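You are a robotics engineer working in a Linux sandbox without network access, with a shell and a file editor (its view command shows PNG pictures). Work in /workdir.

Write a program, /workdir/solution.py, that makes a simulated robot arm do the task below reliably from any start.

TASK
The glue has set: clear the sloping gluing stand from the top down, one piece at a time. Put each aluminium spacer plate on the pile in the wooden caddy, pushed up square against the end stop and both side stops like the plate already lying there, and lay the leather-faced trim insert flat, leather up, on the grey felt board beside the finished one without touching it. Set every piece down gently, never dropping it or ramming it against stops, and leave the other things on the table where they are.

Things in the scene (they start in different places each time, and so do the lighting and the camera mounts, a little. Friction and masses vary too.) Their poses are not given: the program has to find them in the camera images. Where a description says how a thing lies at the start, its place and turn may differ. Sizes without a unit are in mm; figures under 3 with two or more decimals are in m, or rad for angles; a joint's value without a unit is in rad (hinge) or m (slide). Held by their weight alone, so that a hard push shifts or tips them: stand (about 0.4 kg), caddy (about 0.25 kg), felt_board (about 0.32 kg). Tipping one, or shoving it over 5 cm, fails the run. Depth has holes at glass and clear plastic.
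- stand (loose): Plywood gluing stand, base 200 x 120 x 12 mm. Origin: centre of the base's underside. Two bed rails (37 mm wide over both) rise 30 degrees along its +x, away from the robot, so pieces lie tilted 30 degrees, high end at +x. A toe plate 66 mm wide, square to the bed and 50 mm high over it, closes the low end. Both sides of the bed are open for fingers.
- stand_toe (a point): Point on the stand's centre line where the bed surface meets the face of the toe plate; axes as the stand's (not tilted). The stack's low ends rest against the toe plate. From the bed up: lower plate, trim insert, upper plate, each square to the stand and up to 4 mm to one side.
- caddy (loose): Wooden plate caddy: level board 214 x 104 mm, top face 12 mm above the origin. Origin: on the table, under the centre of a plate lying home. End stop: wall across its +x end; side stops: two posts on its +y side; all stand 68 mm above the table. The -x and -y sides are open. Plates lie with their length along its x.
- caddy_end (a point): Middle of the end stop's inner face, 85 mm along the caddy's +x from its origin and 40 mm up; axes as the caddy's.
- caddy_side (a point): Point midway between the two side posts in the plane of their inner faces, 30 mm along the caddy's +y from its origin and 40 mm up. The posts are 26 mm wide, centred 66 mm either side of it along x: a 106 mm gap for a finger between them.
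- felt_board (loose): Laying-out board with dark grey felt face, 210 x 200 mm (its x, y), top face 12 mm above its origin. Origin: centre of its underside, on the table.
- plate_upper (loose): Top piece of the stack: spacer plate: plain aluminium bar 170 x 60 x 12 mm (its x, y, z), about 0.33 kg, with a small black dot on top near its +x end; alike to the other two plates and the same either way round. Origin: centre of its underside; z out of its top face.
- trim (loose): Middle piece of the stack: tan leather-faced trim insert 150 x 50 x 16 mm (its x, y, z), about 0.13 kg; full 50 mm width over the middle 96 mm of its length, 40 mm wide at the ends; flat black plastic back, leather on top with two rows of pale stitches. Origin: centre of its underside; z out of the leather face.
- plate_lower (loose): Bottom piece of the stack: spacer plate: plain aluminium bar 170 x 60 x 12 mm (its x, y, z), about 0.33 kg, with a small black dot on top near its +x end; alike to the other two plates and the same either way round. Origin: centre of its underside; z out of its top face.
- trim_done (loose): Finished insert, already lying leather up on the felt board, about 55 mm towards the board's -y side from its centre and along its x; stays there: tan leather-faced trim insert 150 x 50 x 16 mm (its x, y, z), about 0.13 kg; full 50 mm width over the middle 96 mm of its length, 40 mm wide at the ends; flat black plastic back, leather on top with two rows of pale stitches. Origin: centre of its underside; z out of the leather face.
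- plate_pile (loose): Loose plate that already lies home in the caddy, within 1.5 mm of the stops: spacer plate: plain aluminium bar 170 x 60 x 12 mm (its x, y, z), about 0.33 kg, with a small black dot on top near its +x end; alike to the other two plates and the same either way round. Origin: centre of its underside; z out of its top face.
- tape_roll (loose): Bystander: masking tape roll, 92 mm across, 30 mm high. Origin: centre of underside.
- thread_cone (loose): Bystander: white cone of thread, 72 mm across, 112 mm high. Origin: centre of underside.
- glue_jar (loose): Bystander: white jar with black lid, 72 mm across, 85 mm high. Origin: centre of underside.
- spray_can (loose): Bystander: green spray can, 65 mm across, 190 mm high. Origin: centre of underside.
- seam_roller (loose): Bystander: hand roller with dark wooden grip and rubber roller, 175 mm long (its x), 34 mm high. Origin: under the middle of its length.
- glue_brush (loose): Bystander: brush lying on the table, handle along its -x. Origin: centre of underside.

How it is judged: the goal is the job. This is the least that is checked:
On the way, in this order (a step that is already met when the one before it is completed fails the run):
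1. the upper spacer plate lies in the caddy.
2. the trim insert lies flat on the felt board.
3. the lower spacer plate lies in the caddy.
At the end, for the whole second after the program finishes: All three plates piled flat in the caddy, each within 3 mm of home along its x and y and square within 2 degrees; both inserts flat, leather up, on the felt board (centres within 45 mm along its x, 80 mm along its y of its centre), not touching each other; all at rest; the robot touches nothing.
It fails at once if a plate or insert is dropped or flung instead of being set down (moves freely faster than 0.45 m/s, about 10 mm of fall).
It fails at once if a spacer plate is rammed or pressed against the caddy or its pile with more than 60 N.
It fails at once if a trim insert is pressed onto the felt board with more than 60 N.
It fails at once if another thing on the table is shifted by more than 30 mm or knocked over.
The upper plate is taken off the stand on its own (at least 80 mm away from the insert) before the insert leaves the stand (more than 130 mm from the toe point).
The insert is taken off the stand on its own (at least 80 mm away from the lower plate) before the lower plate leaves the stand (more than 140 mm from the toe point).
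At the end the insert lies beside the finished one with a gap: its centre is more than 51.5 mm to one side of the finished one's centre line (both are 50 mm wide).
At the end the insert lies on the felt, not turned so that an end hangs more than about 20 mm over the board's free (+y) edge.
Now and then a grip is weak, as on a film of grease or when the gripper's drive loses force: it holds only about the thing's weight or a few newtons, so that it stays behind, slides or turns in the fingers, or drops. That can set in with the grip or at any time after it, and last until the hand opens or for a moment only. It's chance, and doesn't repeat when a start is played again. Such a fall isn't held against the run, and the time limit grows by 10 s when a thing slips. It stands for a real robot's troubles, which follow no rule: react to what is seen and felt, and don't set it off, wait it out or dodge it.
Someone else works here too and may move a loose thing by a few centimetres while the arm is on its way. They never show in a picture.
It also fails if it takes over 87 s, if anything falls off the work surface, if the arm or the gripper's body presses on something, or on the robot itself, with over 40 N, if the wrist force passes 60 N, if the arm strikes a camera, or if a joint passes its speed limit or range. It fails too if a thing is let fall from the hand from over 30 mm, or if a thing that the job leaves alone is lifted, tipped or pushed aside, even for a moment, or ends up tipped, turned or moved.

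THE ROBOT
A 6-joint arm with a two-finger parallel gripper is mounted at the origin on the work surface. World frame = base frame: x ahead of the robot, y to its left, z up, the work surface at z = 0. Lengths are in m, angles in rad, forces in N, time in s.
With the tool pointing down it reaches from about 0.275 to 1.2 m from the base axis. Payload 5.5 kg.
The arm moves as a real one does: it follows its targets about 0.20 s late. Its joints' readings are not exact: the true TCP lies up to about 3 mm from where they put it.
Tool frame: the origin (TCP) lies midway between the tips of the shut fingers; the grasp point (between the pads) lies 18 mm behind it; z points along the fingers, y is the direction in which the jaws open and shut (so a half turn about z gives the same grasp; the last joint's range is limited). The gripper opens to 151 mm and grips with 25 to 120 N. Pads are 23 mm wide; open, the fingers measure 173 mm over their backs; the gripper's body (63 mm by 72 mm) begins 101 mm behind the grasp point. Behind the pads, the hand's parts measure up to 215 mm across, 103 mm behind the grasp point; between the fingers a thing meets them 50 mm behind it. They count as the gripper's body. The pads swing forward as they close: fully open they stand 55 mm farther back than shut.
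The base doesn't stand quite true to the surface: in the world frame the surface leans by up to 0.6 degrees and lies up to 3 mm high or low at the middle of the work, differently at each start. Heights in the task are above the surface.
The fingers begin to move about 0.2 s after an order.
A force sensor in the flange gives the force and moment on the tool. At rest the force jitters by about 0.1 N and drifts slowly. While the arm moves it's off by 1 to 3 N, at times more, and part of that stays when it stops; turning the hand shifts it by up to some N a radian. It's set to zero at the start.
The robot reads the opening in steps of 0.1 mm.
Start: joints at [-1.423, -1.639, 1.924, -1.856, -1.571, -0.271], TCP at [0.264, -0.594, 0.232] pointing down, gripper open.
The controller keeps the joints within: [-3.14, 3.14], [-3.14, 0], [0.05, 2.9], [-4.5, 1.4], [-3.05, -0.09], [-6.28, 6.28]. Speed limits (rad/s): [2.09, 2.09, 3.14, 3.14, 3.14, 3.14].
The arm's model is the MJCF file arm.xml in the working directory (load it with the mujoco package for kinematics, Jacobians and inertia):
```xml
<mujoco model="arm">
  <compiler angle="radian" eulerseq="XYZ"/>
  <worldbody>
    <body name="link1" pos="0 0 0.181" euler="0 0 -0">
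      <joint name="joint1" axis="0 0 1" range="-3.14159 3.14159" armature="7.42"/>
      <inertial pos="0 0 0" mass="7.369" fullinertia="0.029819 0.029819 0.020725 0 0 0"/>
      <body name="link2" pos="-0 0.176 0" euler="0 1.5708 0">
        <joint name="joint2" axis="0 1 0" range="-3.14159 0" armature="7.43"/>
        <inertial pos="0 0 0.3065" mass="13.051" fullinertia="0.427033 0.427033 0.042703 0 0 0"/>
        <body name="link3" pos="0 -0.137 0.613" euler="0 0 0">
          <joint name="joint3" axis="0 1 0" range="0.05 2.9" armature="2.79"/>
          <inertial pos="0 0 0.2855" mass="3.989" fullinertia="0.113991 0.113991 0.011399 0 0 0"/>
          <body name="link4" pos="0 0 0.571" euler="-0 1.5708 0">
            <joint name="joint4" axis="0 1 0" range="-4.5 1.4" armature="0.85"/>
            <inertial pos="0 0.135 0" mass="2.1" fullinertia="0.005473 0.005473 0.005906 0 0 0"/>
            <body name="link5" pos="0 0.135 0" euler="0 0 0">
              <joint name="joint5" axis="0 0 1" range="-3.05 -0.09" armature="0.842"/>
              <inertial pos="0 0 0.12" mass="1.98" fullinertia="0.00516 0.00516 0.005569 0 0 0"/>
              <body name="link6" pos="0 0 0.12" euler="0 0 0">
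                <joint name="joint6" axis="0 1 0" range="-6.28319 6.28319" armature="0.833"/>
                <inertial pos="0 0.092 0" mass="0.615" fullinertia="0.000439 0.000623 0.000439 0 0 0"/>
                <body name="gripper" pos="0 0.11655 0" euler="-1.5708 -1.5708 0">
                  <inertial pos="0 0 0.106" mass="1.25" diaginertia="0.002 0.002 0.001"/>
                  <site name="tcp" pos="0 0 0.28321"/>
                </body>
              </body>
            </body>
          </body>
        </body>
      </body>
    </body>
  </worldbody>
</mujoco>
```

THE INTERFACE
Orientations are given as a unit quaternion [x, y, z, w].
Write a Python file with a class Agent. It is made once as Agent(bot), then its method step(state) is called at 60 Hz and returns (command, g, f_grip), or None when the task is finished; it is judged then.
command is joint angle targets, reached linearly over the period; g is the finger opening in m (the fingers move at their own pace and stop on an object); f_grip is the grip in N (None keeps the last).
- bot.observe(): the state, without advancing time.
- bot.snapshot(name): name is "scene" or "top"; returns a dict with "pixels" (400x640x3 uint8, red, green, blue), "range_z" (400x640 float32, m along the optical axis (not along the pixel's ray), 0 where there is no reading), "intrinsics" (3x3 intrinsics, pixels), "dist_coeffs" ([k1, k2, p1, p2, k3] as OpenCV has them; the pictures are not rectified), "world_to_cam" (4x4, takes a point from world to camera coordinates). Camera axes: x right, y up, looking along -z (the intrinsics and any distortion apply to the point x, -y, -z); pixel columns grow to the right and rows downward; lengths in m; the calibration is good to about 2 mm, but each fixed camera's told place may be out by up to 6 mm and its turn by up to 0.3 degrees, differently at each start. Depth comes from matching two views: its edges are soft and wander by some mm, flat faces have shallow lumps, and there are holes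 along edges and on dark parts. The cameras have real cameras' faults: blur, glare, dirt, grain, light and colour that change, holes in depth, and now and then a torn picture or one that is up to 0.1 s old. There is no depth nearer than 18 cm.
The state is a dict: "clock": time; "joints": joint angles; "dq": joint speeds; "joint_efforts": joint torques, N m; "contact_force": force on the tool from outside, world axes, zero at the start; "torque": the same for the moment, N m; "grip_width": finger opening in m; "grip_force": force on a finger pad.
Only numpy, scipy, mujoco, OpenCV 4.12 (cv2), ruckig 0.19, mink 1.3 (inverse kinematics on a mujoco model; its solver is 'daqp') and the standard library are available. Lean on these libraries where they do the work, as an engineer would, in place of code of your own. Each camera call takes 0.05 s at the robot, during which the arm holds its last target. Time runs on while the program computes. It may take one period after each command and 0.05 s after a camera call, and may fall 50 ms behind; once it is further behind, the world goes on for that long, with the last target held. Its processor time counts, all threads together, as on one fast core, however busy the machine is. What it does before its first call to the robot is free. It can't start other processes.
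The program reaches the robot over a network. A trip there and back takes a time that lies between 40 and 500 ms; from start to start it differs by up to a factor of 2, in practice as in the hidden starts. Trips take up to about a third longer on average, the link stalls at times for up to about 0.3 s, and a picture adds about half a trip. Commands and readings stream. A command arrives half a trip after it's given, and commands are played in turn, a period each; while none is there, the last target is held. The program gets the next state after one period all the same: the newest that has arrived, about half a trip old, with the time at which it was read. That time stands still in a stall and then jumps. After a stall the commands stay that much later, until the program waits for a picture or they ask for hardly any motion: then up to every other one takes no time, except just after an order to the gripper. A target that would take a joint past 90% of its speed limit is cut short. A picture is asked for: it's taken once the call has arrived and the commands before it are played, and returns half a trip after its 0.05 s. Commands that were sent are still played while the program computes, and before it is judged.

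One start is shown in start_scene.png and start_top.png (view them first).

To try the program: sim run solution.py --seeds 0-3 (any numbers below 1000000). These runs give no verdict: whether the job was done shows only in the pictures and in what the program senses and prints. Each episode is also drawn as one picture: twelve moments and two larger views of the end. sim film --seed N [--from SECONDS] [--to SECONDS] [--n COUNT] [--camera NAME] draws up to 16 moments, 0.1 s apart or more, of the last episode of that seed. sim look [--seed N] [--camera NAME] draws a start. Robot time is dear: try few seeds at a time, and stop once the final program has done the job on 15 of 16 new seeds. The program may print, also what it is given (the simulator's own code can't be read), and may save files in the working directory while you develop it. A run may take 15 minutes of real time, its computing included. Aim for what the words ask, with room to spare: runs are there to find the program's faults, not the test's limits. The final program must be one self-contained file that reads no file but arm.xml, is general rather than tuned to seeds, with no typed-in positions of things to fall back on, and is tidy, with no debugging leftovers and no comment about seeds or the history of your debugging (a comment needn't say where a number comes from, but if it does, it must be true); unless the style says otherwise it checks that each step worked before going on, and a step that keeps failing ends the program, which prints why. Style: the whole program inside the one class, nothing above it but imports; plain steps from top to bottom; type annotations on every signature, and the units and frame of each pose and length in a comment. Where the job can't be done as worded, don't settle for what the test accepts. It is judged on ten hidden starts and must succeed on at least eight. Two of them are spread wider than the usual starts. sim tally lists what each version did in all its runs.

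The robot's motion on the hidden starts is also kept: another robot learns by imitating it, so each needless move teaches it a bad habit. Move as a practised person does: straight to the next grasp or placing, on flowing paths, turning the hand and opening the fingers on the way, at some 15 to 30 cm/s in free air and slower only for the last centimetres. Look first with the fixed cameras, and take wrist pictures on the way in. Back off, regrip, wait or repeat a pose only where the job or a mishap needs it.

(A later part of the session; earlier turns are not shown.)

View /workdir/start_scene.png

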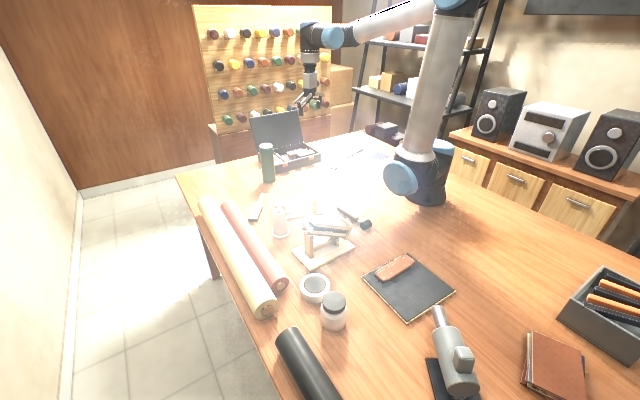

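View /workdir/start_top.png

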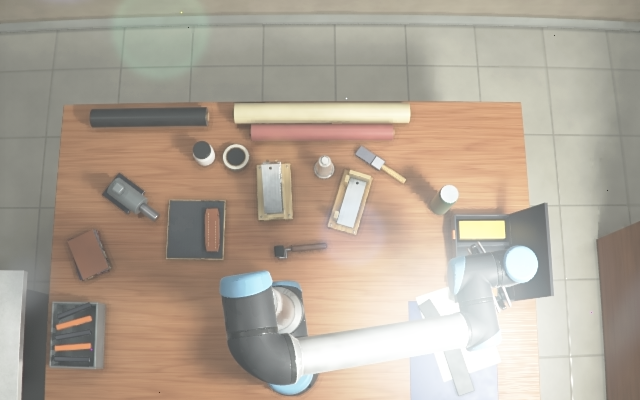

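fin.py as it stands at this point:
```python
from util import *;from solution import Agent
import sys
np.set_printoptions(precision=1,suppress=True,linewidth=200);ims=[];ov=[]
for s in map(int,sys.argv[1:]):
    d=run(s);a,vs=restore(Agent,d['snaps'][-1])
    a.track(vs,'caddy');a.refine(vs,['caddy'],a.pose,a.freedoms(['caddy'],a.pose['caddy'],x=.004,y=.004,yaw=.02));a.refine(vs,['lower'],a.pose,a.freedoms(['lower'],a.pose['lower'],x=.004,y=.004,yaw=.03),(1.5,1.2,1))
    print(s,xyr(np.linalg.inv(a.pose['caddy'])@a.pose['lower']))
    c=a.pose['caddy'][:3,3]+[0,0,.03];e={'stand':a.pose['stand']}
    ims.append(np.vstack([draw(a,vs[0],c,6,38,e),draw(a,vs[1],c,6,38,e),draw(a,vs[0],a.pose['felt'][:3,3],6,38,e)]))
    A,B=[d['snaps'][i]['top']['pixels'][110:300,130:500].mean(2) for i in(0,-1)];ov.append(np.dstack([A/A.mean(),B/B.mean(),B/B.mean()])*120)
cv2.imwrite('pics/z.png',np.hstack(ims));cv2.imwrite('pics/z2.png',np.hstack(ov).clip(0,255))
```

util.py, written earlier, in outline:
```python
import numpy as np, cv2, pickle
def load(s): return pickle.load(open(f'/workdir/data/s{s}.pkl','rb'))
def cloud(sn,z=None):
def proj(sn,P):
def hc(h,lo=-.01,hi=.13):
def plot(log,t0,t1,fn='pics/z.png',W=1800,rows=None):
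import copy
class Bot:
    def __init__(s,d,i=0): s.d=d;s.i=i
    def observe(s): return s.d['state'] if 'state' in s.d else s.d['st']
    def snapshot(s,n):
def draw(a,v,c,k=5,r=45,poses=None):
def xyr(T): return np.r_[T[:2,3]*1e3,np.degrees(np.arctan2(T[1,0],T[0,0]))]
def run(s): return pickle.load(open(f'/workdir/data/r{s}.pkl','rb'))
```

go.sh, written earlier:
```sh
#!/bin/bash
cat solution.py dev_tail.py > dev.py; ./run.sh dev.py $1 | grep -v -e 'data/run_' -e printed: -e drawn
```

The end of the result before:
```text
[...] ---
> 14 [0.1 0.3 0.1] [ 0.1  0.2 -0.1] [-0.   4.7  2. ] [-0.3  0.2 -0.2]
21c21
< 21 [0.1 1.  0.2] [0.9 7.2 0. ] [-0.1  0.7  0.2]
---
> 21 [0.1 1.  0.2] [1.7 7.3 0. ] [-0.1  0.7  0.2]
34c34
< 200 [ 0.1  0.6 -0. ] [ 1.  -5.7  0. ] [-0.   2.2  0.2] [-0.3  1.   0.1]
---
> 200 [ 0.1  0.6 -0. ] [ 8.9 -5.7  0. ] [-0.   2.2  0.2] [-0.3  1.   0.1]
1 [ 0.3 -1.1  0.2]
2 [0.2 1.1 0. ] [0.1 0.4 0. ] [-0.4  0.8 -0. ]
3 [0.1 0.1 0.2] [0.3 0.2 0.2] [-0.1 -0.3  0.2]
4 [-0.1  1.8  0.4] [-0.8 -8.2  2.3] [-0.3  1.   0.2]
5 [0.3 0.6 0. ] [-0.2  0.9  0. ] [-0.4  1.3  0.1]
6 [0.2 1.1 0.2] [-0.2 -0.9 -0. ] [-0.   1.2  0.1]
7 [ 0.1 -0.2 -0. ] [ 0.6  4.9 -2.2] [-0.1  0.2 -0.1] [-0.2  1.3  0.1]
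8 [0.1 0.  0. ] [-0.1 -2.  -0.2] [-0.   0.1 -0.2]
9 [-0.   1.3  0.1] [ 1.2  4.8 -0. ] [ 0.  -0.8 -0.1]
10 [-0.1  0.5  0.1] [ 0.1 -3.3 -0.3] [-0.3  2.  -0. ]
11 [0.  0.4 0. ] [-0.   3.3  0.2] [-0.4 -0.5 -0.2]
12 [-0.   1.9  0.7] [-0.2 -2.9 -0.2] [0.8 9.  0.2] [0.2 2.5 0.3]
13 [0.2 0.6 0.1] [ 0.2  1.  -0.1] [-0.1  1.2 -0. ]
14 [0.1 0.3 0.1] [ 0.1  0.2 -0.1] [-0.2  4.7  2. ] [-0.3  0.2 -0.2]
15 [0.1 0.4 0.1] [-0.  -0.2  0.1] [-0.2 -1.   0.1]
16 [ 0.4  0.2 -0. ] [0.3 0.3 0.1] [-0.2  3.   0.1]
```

```bash
cd /workdir && export OPENBLAS_NUM_THREADS=1 && md5sum solution.py; ./go.sh 204-207 | grep -v -e track -e '  piece'; python fin.py 204 205 206 207 2>/dev/null; python - <<'E'
from util import *
plot(run(204)['log'],0,40,'pics/z3.png')
E
```

View /workdir/pics/z.png

View /workdir/pics/z3.png

```text
7514e40654772e10d5e48c641e64cea5  solution.py
seed 204: ran (41.58 s, 0.75 s of it while the program computed)
  peaks (forces smoothed over 0.04 s; joint_speed as a share of its limit): {'wrist_N': 19.59, 'joint_speed': 0.49}
    15.4 PUT upper [2.6 6.6 3.1] dw -0.1 along 0 crowd 0
       placed upper [0.55, 0.55]
    26.4 PUT trim [ 0.1 -0.1 -1.3] dw -0.1 along 0 crowd 0
       placed trim [0.4, 0.42]
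    36.9 PUT lower [2.8 6.2 2.9] dw -0.1 along 0 crowd 0
       placed lower [0.38, 0.38]
    Done: both plates are home and the insert lies on the felt.
seed 205: ran (43.38 s, 0.58 s of it while the program computed)
  peaks (forces smoothed over 0.04 s; joint_speed as a share of its limit): {'wrist_N': 22.1, 'joint_speed': 0.55}
    16.8 PUT upper [6.7 3.  7.2] dw -1.8 along 0 crowd 0
       placed upper [0.46, 0.43]
    27.0 PUT trim [ 0.  -0.   4.7] dw -0.9 along 0 crowd 0
       placed trim [0.41, 0.4]
    38.5 PUT lower [ 4.9  2.6 -0.3] dw -0.2 along 0 crowd 0
       placed lower [0.32, 0.32]
    Done: both plates are home and the insert lies on the felt.
seed 206: ran (44.64 s, 0.62 s of it while the program computed)
  peaks (forces smoothed over 0.04 s; joint_speed as a share of its limit): {'wrist_N': 24.97, 'joint_speed': 0.48}
    17.3 PUT upper [ 7.7 -0.  -1. ] dw -0.2 along 0 crowd 0
       placed upper [0.61, 0.61]
    28.4 PUT trim [ 0.  -0.  -2.3] dw -0.1 along 0 crowd 0
       placed trim [0.4, 0.4]
    40.0 PUT lower [ 6.6 -0.9 -1.1] dw -0.2 along 0 crowd 0
       placed lower [0.36, 0.36]
    Done: both plates are home and the insert lies on the felt.
seed 207: ran (42.52 s, 0.73 s of it while the program computed)
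  peaks (forces smoothed over 0.04 s; joint_speed as a share of its limit): {'wrist_N': 20.14, 'joint_speed': 0.49}
    16.0 PUT upper [2.3 5.6 2.8] dw -0.2 along 0 crowd 0
       placed upper [0.51, 0.48]
    26.0 PUT trim [ 0.1 -0.   2.3] dw -0.1 along 0 crowd 0
       placed trim [0.34, 0.35]
    37.6 PUT lower [3.  5.7 2.6] dw -0.2 along 0 crowd 0
       placed lower [0.39, 0.39]
    Done: both plates are home and the insert lies on the felt.
4 run

204 [0.1 0.1 0.1]
205 [-0.  -0.9  0.2]
206 [0.2 0.2 0. ]
207 [-0.4 -0.5  0.3]
```

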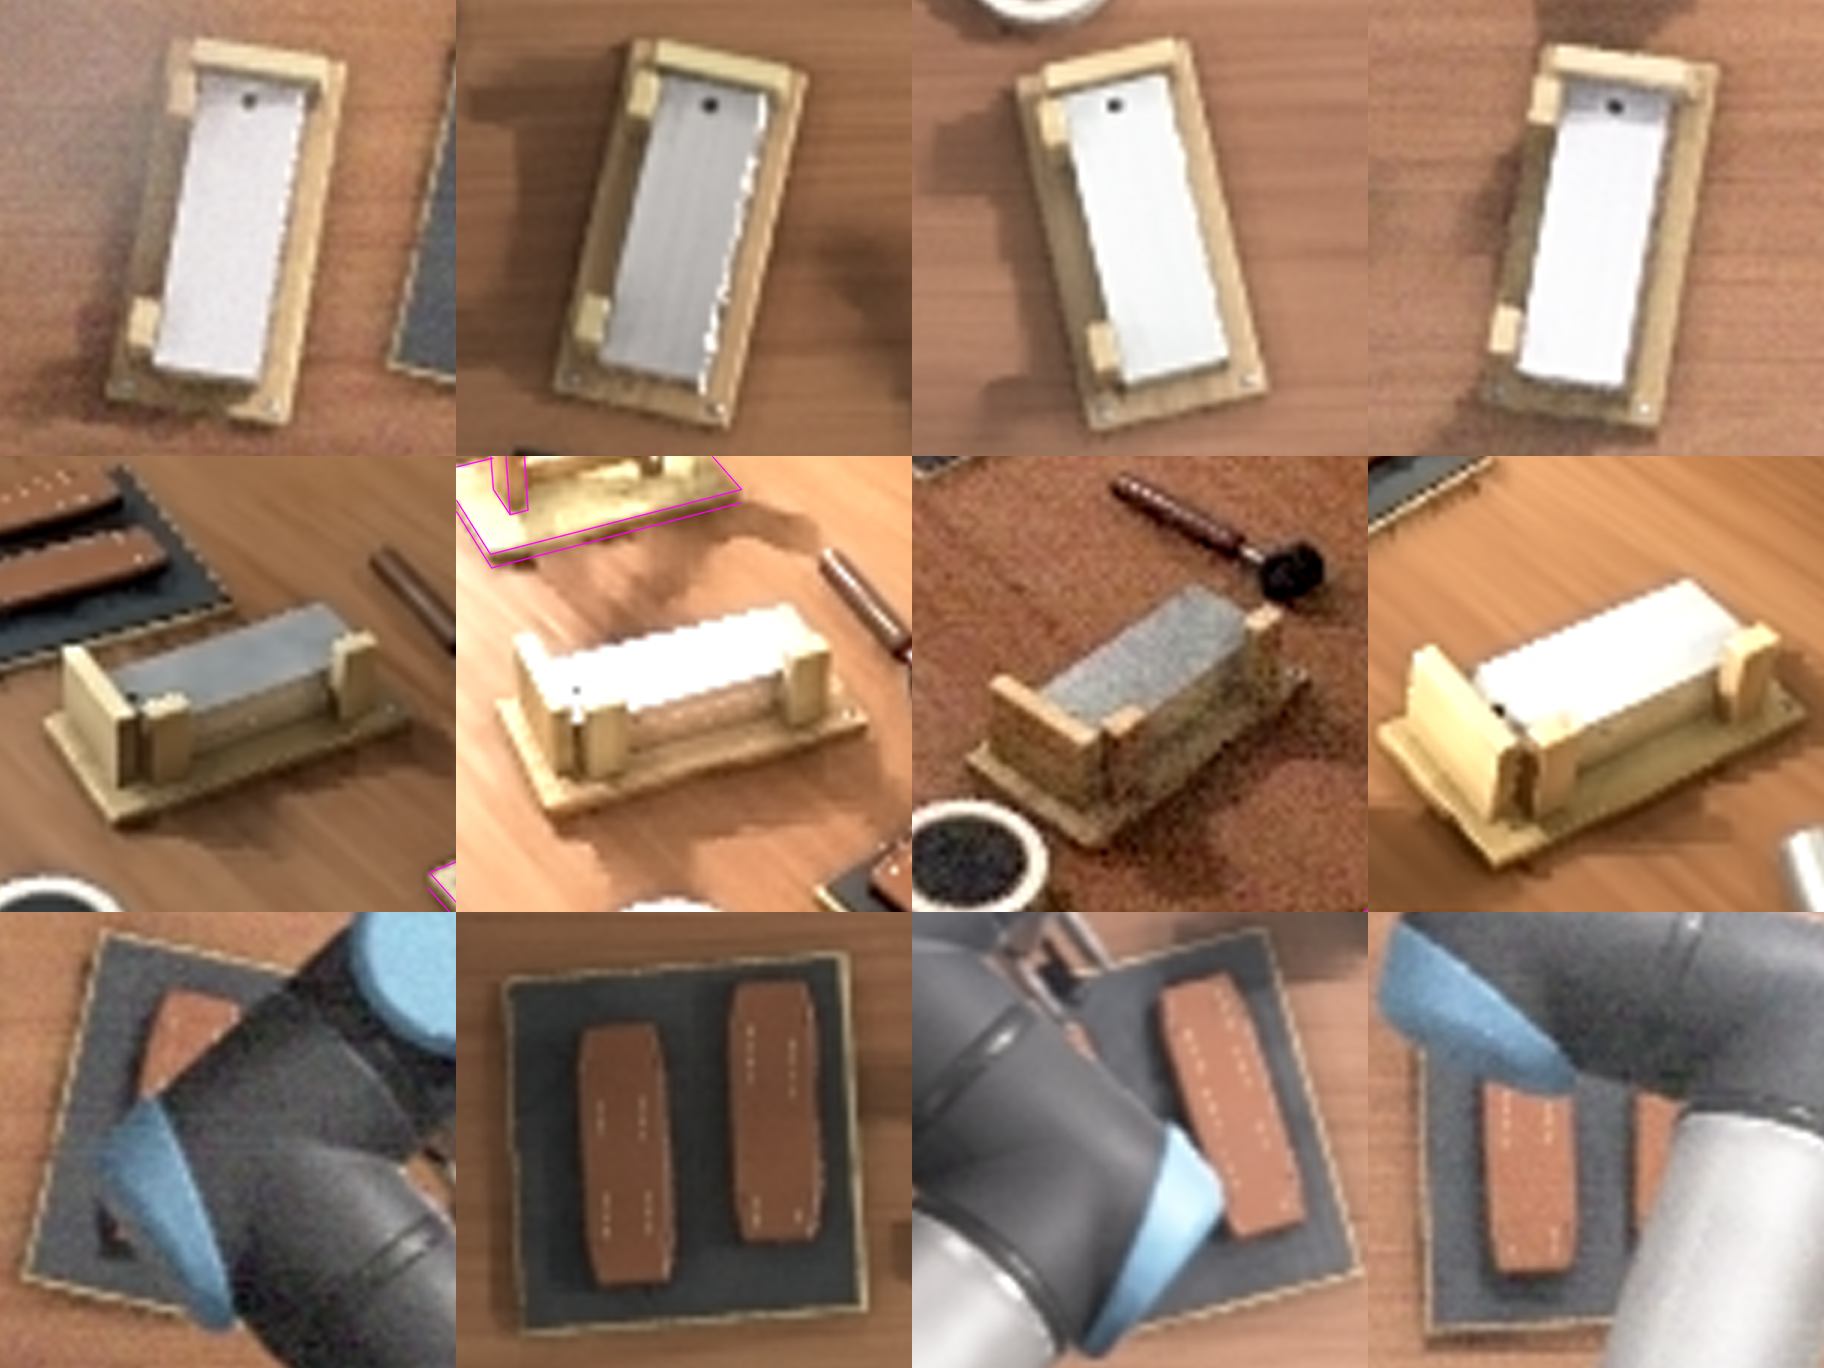

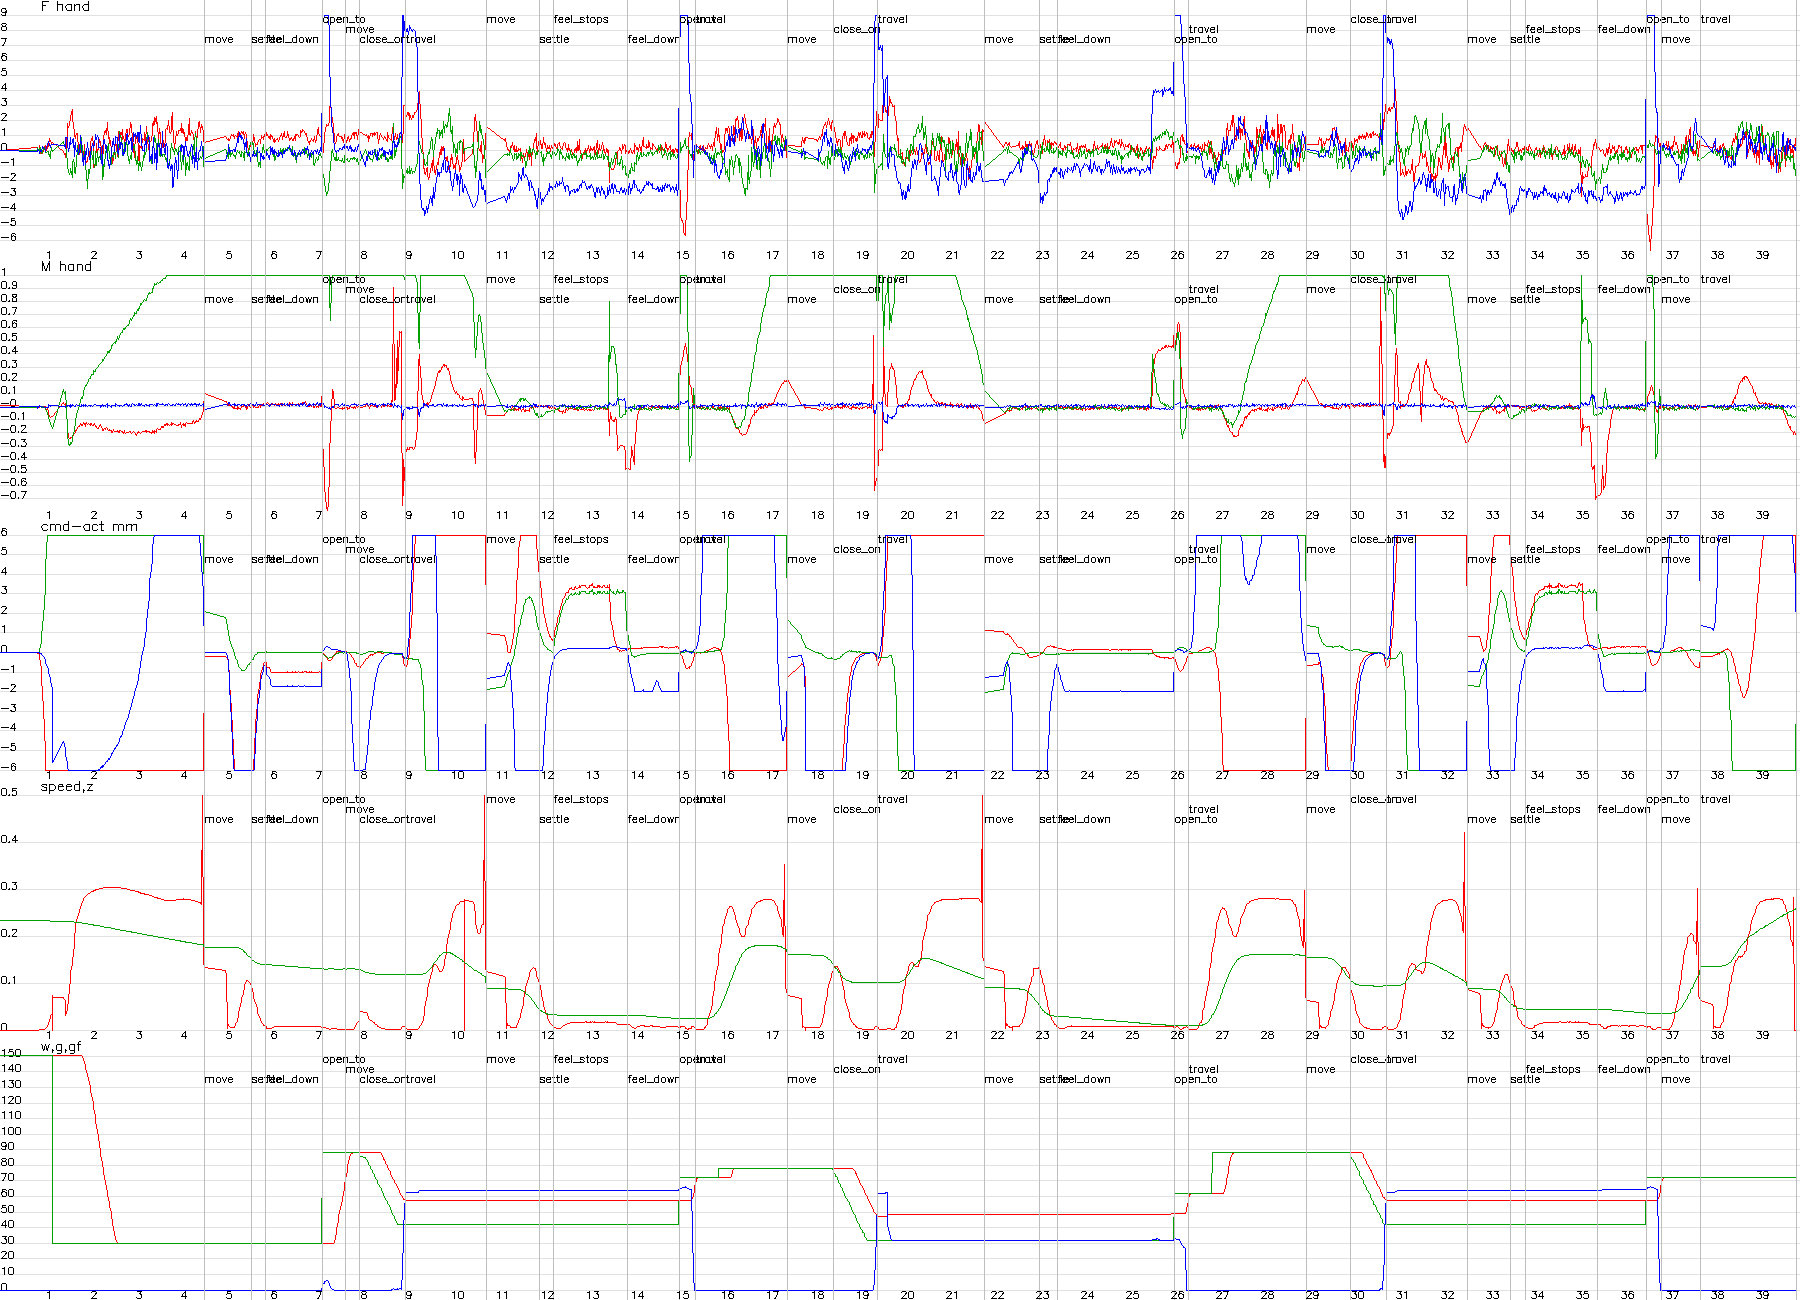

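```bash
cd /workdir && export OPENBLAS_NUM_THREADS=1 && ./go.sh 208-211 | grep -v -e track -e '  piece'; python fin.py 208 209 210 211 2>/dev/null
```

View /workdir/pics/z.png

```text
seed 208: ran (44.19 s, 0.65 s of it while the program computed)
  peaks (forces smoothed over 0.04 s; joint_speed as a share of its limit): {'wrist_N': 20.27, 'joint_speed': 0.41}
    17.1 PUT upper [3.4 1.5 1. ] dw -0.2 along 0 crowd 0
       placed upper [0.51, 0.51]
    26.9 PUT trim [ 0.1 -0.   1.9] dw -0.1 along 0 crowd 0
       placed trim [0.35, 0.35]
    39.2 PUT lower [4.4 1.  0.5] dw -0.2 along 0 crowd 0
       placed lower [0.3, 0.27]
    Done: both plates are home and the insert lies on the felt.
seed 209: ran (41.19 s, 0.77 s of it while the program computed)
  peaks (forces smoothed over 0.04 s; joint_speed as a share of its limit): {'wrist_N': 18.58, 'joint_speed': 0.49}
    15.3 PUT upper [5.  6.7 2.1] dw -0.2 along 0 crowd 0
       placed upper [0.43, 0.41]
    25.1 PUT trim [ 0.1 -0.   1.3] dw -0.1 along 0 crowd 0
       placed trim [0.45, 0.45]
    36.5 PUT lower [6.3 6.6 1.7] dw 0.0 along 0 crowd 0
       placed lower [0.39, 0.39]
    Done: both plates are home and the insert lies on the felt.
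seed 210: ran (43.17 s, 0.64 s of it while the program computed)
  peaks (forces smoothed over 0.04 s; joint_speed as a share of its limit): {'wrist_N': 21.4, 'joint_speed': 0.45}
    16.6 PUT upper [2.4 6.3 0.6] dw -0.2 along 0 crowd 0
       placed upper [0.52, 0.49]
       END CONTACT
    27.2 PUT trim [ 0.1 -0.1  6.3] dw -0.9 along 0 crowd 0
       placed trim [0.49, 0.49]
    38.4 PUT lower [2.9 6.5 0.6] dw -0.2 along 0 crowd 0
       placed lower [0.37, 0.37]
    Done: both plates are home and the insert lies on the felt.
seed 211: ran (45.0 s, 0.75 s of it while the program computed)
  peaks (forces smoothed over 0.04 s; joint_speed as a share of its limit): {'wrist_N': 22.87, 'joint_speed': 0.33}
    16.5 PUT upper [ 3.   6.4 -0.8] dw -0.2 along 0 crowd 0
       placed upper [0.44, 0.43]
    25.6 PUT trim [0.1 0.  1.2] dw -0.1 along 0 crowd 0
       placed trim [0.42, 0.37]
       END CONTACT
       END CONTACT
    39.9 PUT lower [6.4 4.9 4.1] dw -1.0 along 0 crowd 0
       placed lower [0.23, 0.23]
    Done: both plates are home and the insert lies on the felt.
4 run

208 [0.5 0.  0.1]
209 [-0.  -0.6  0.1]
210 [ 0.6 -0.3 -0.3]
211 [0.4 0.4 0.2]
```

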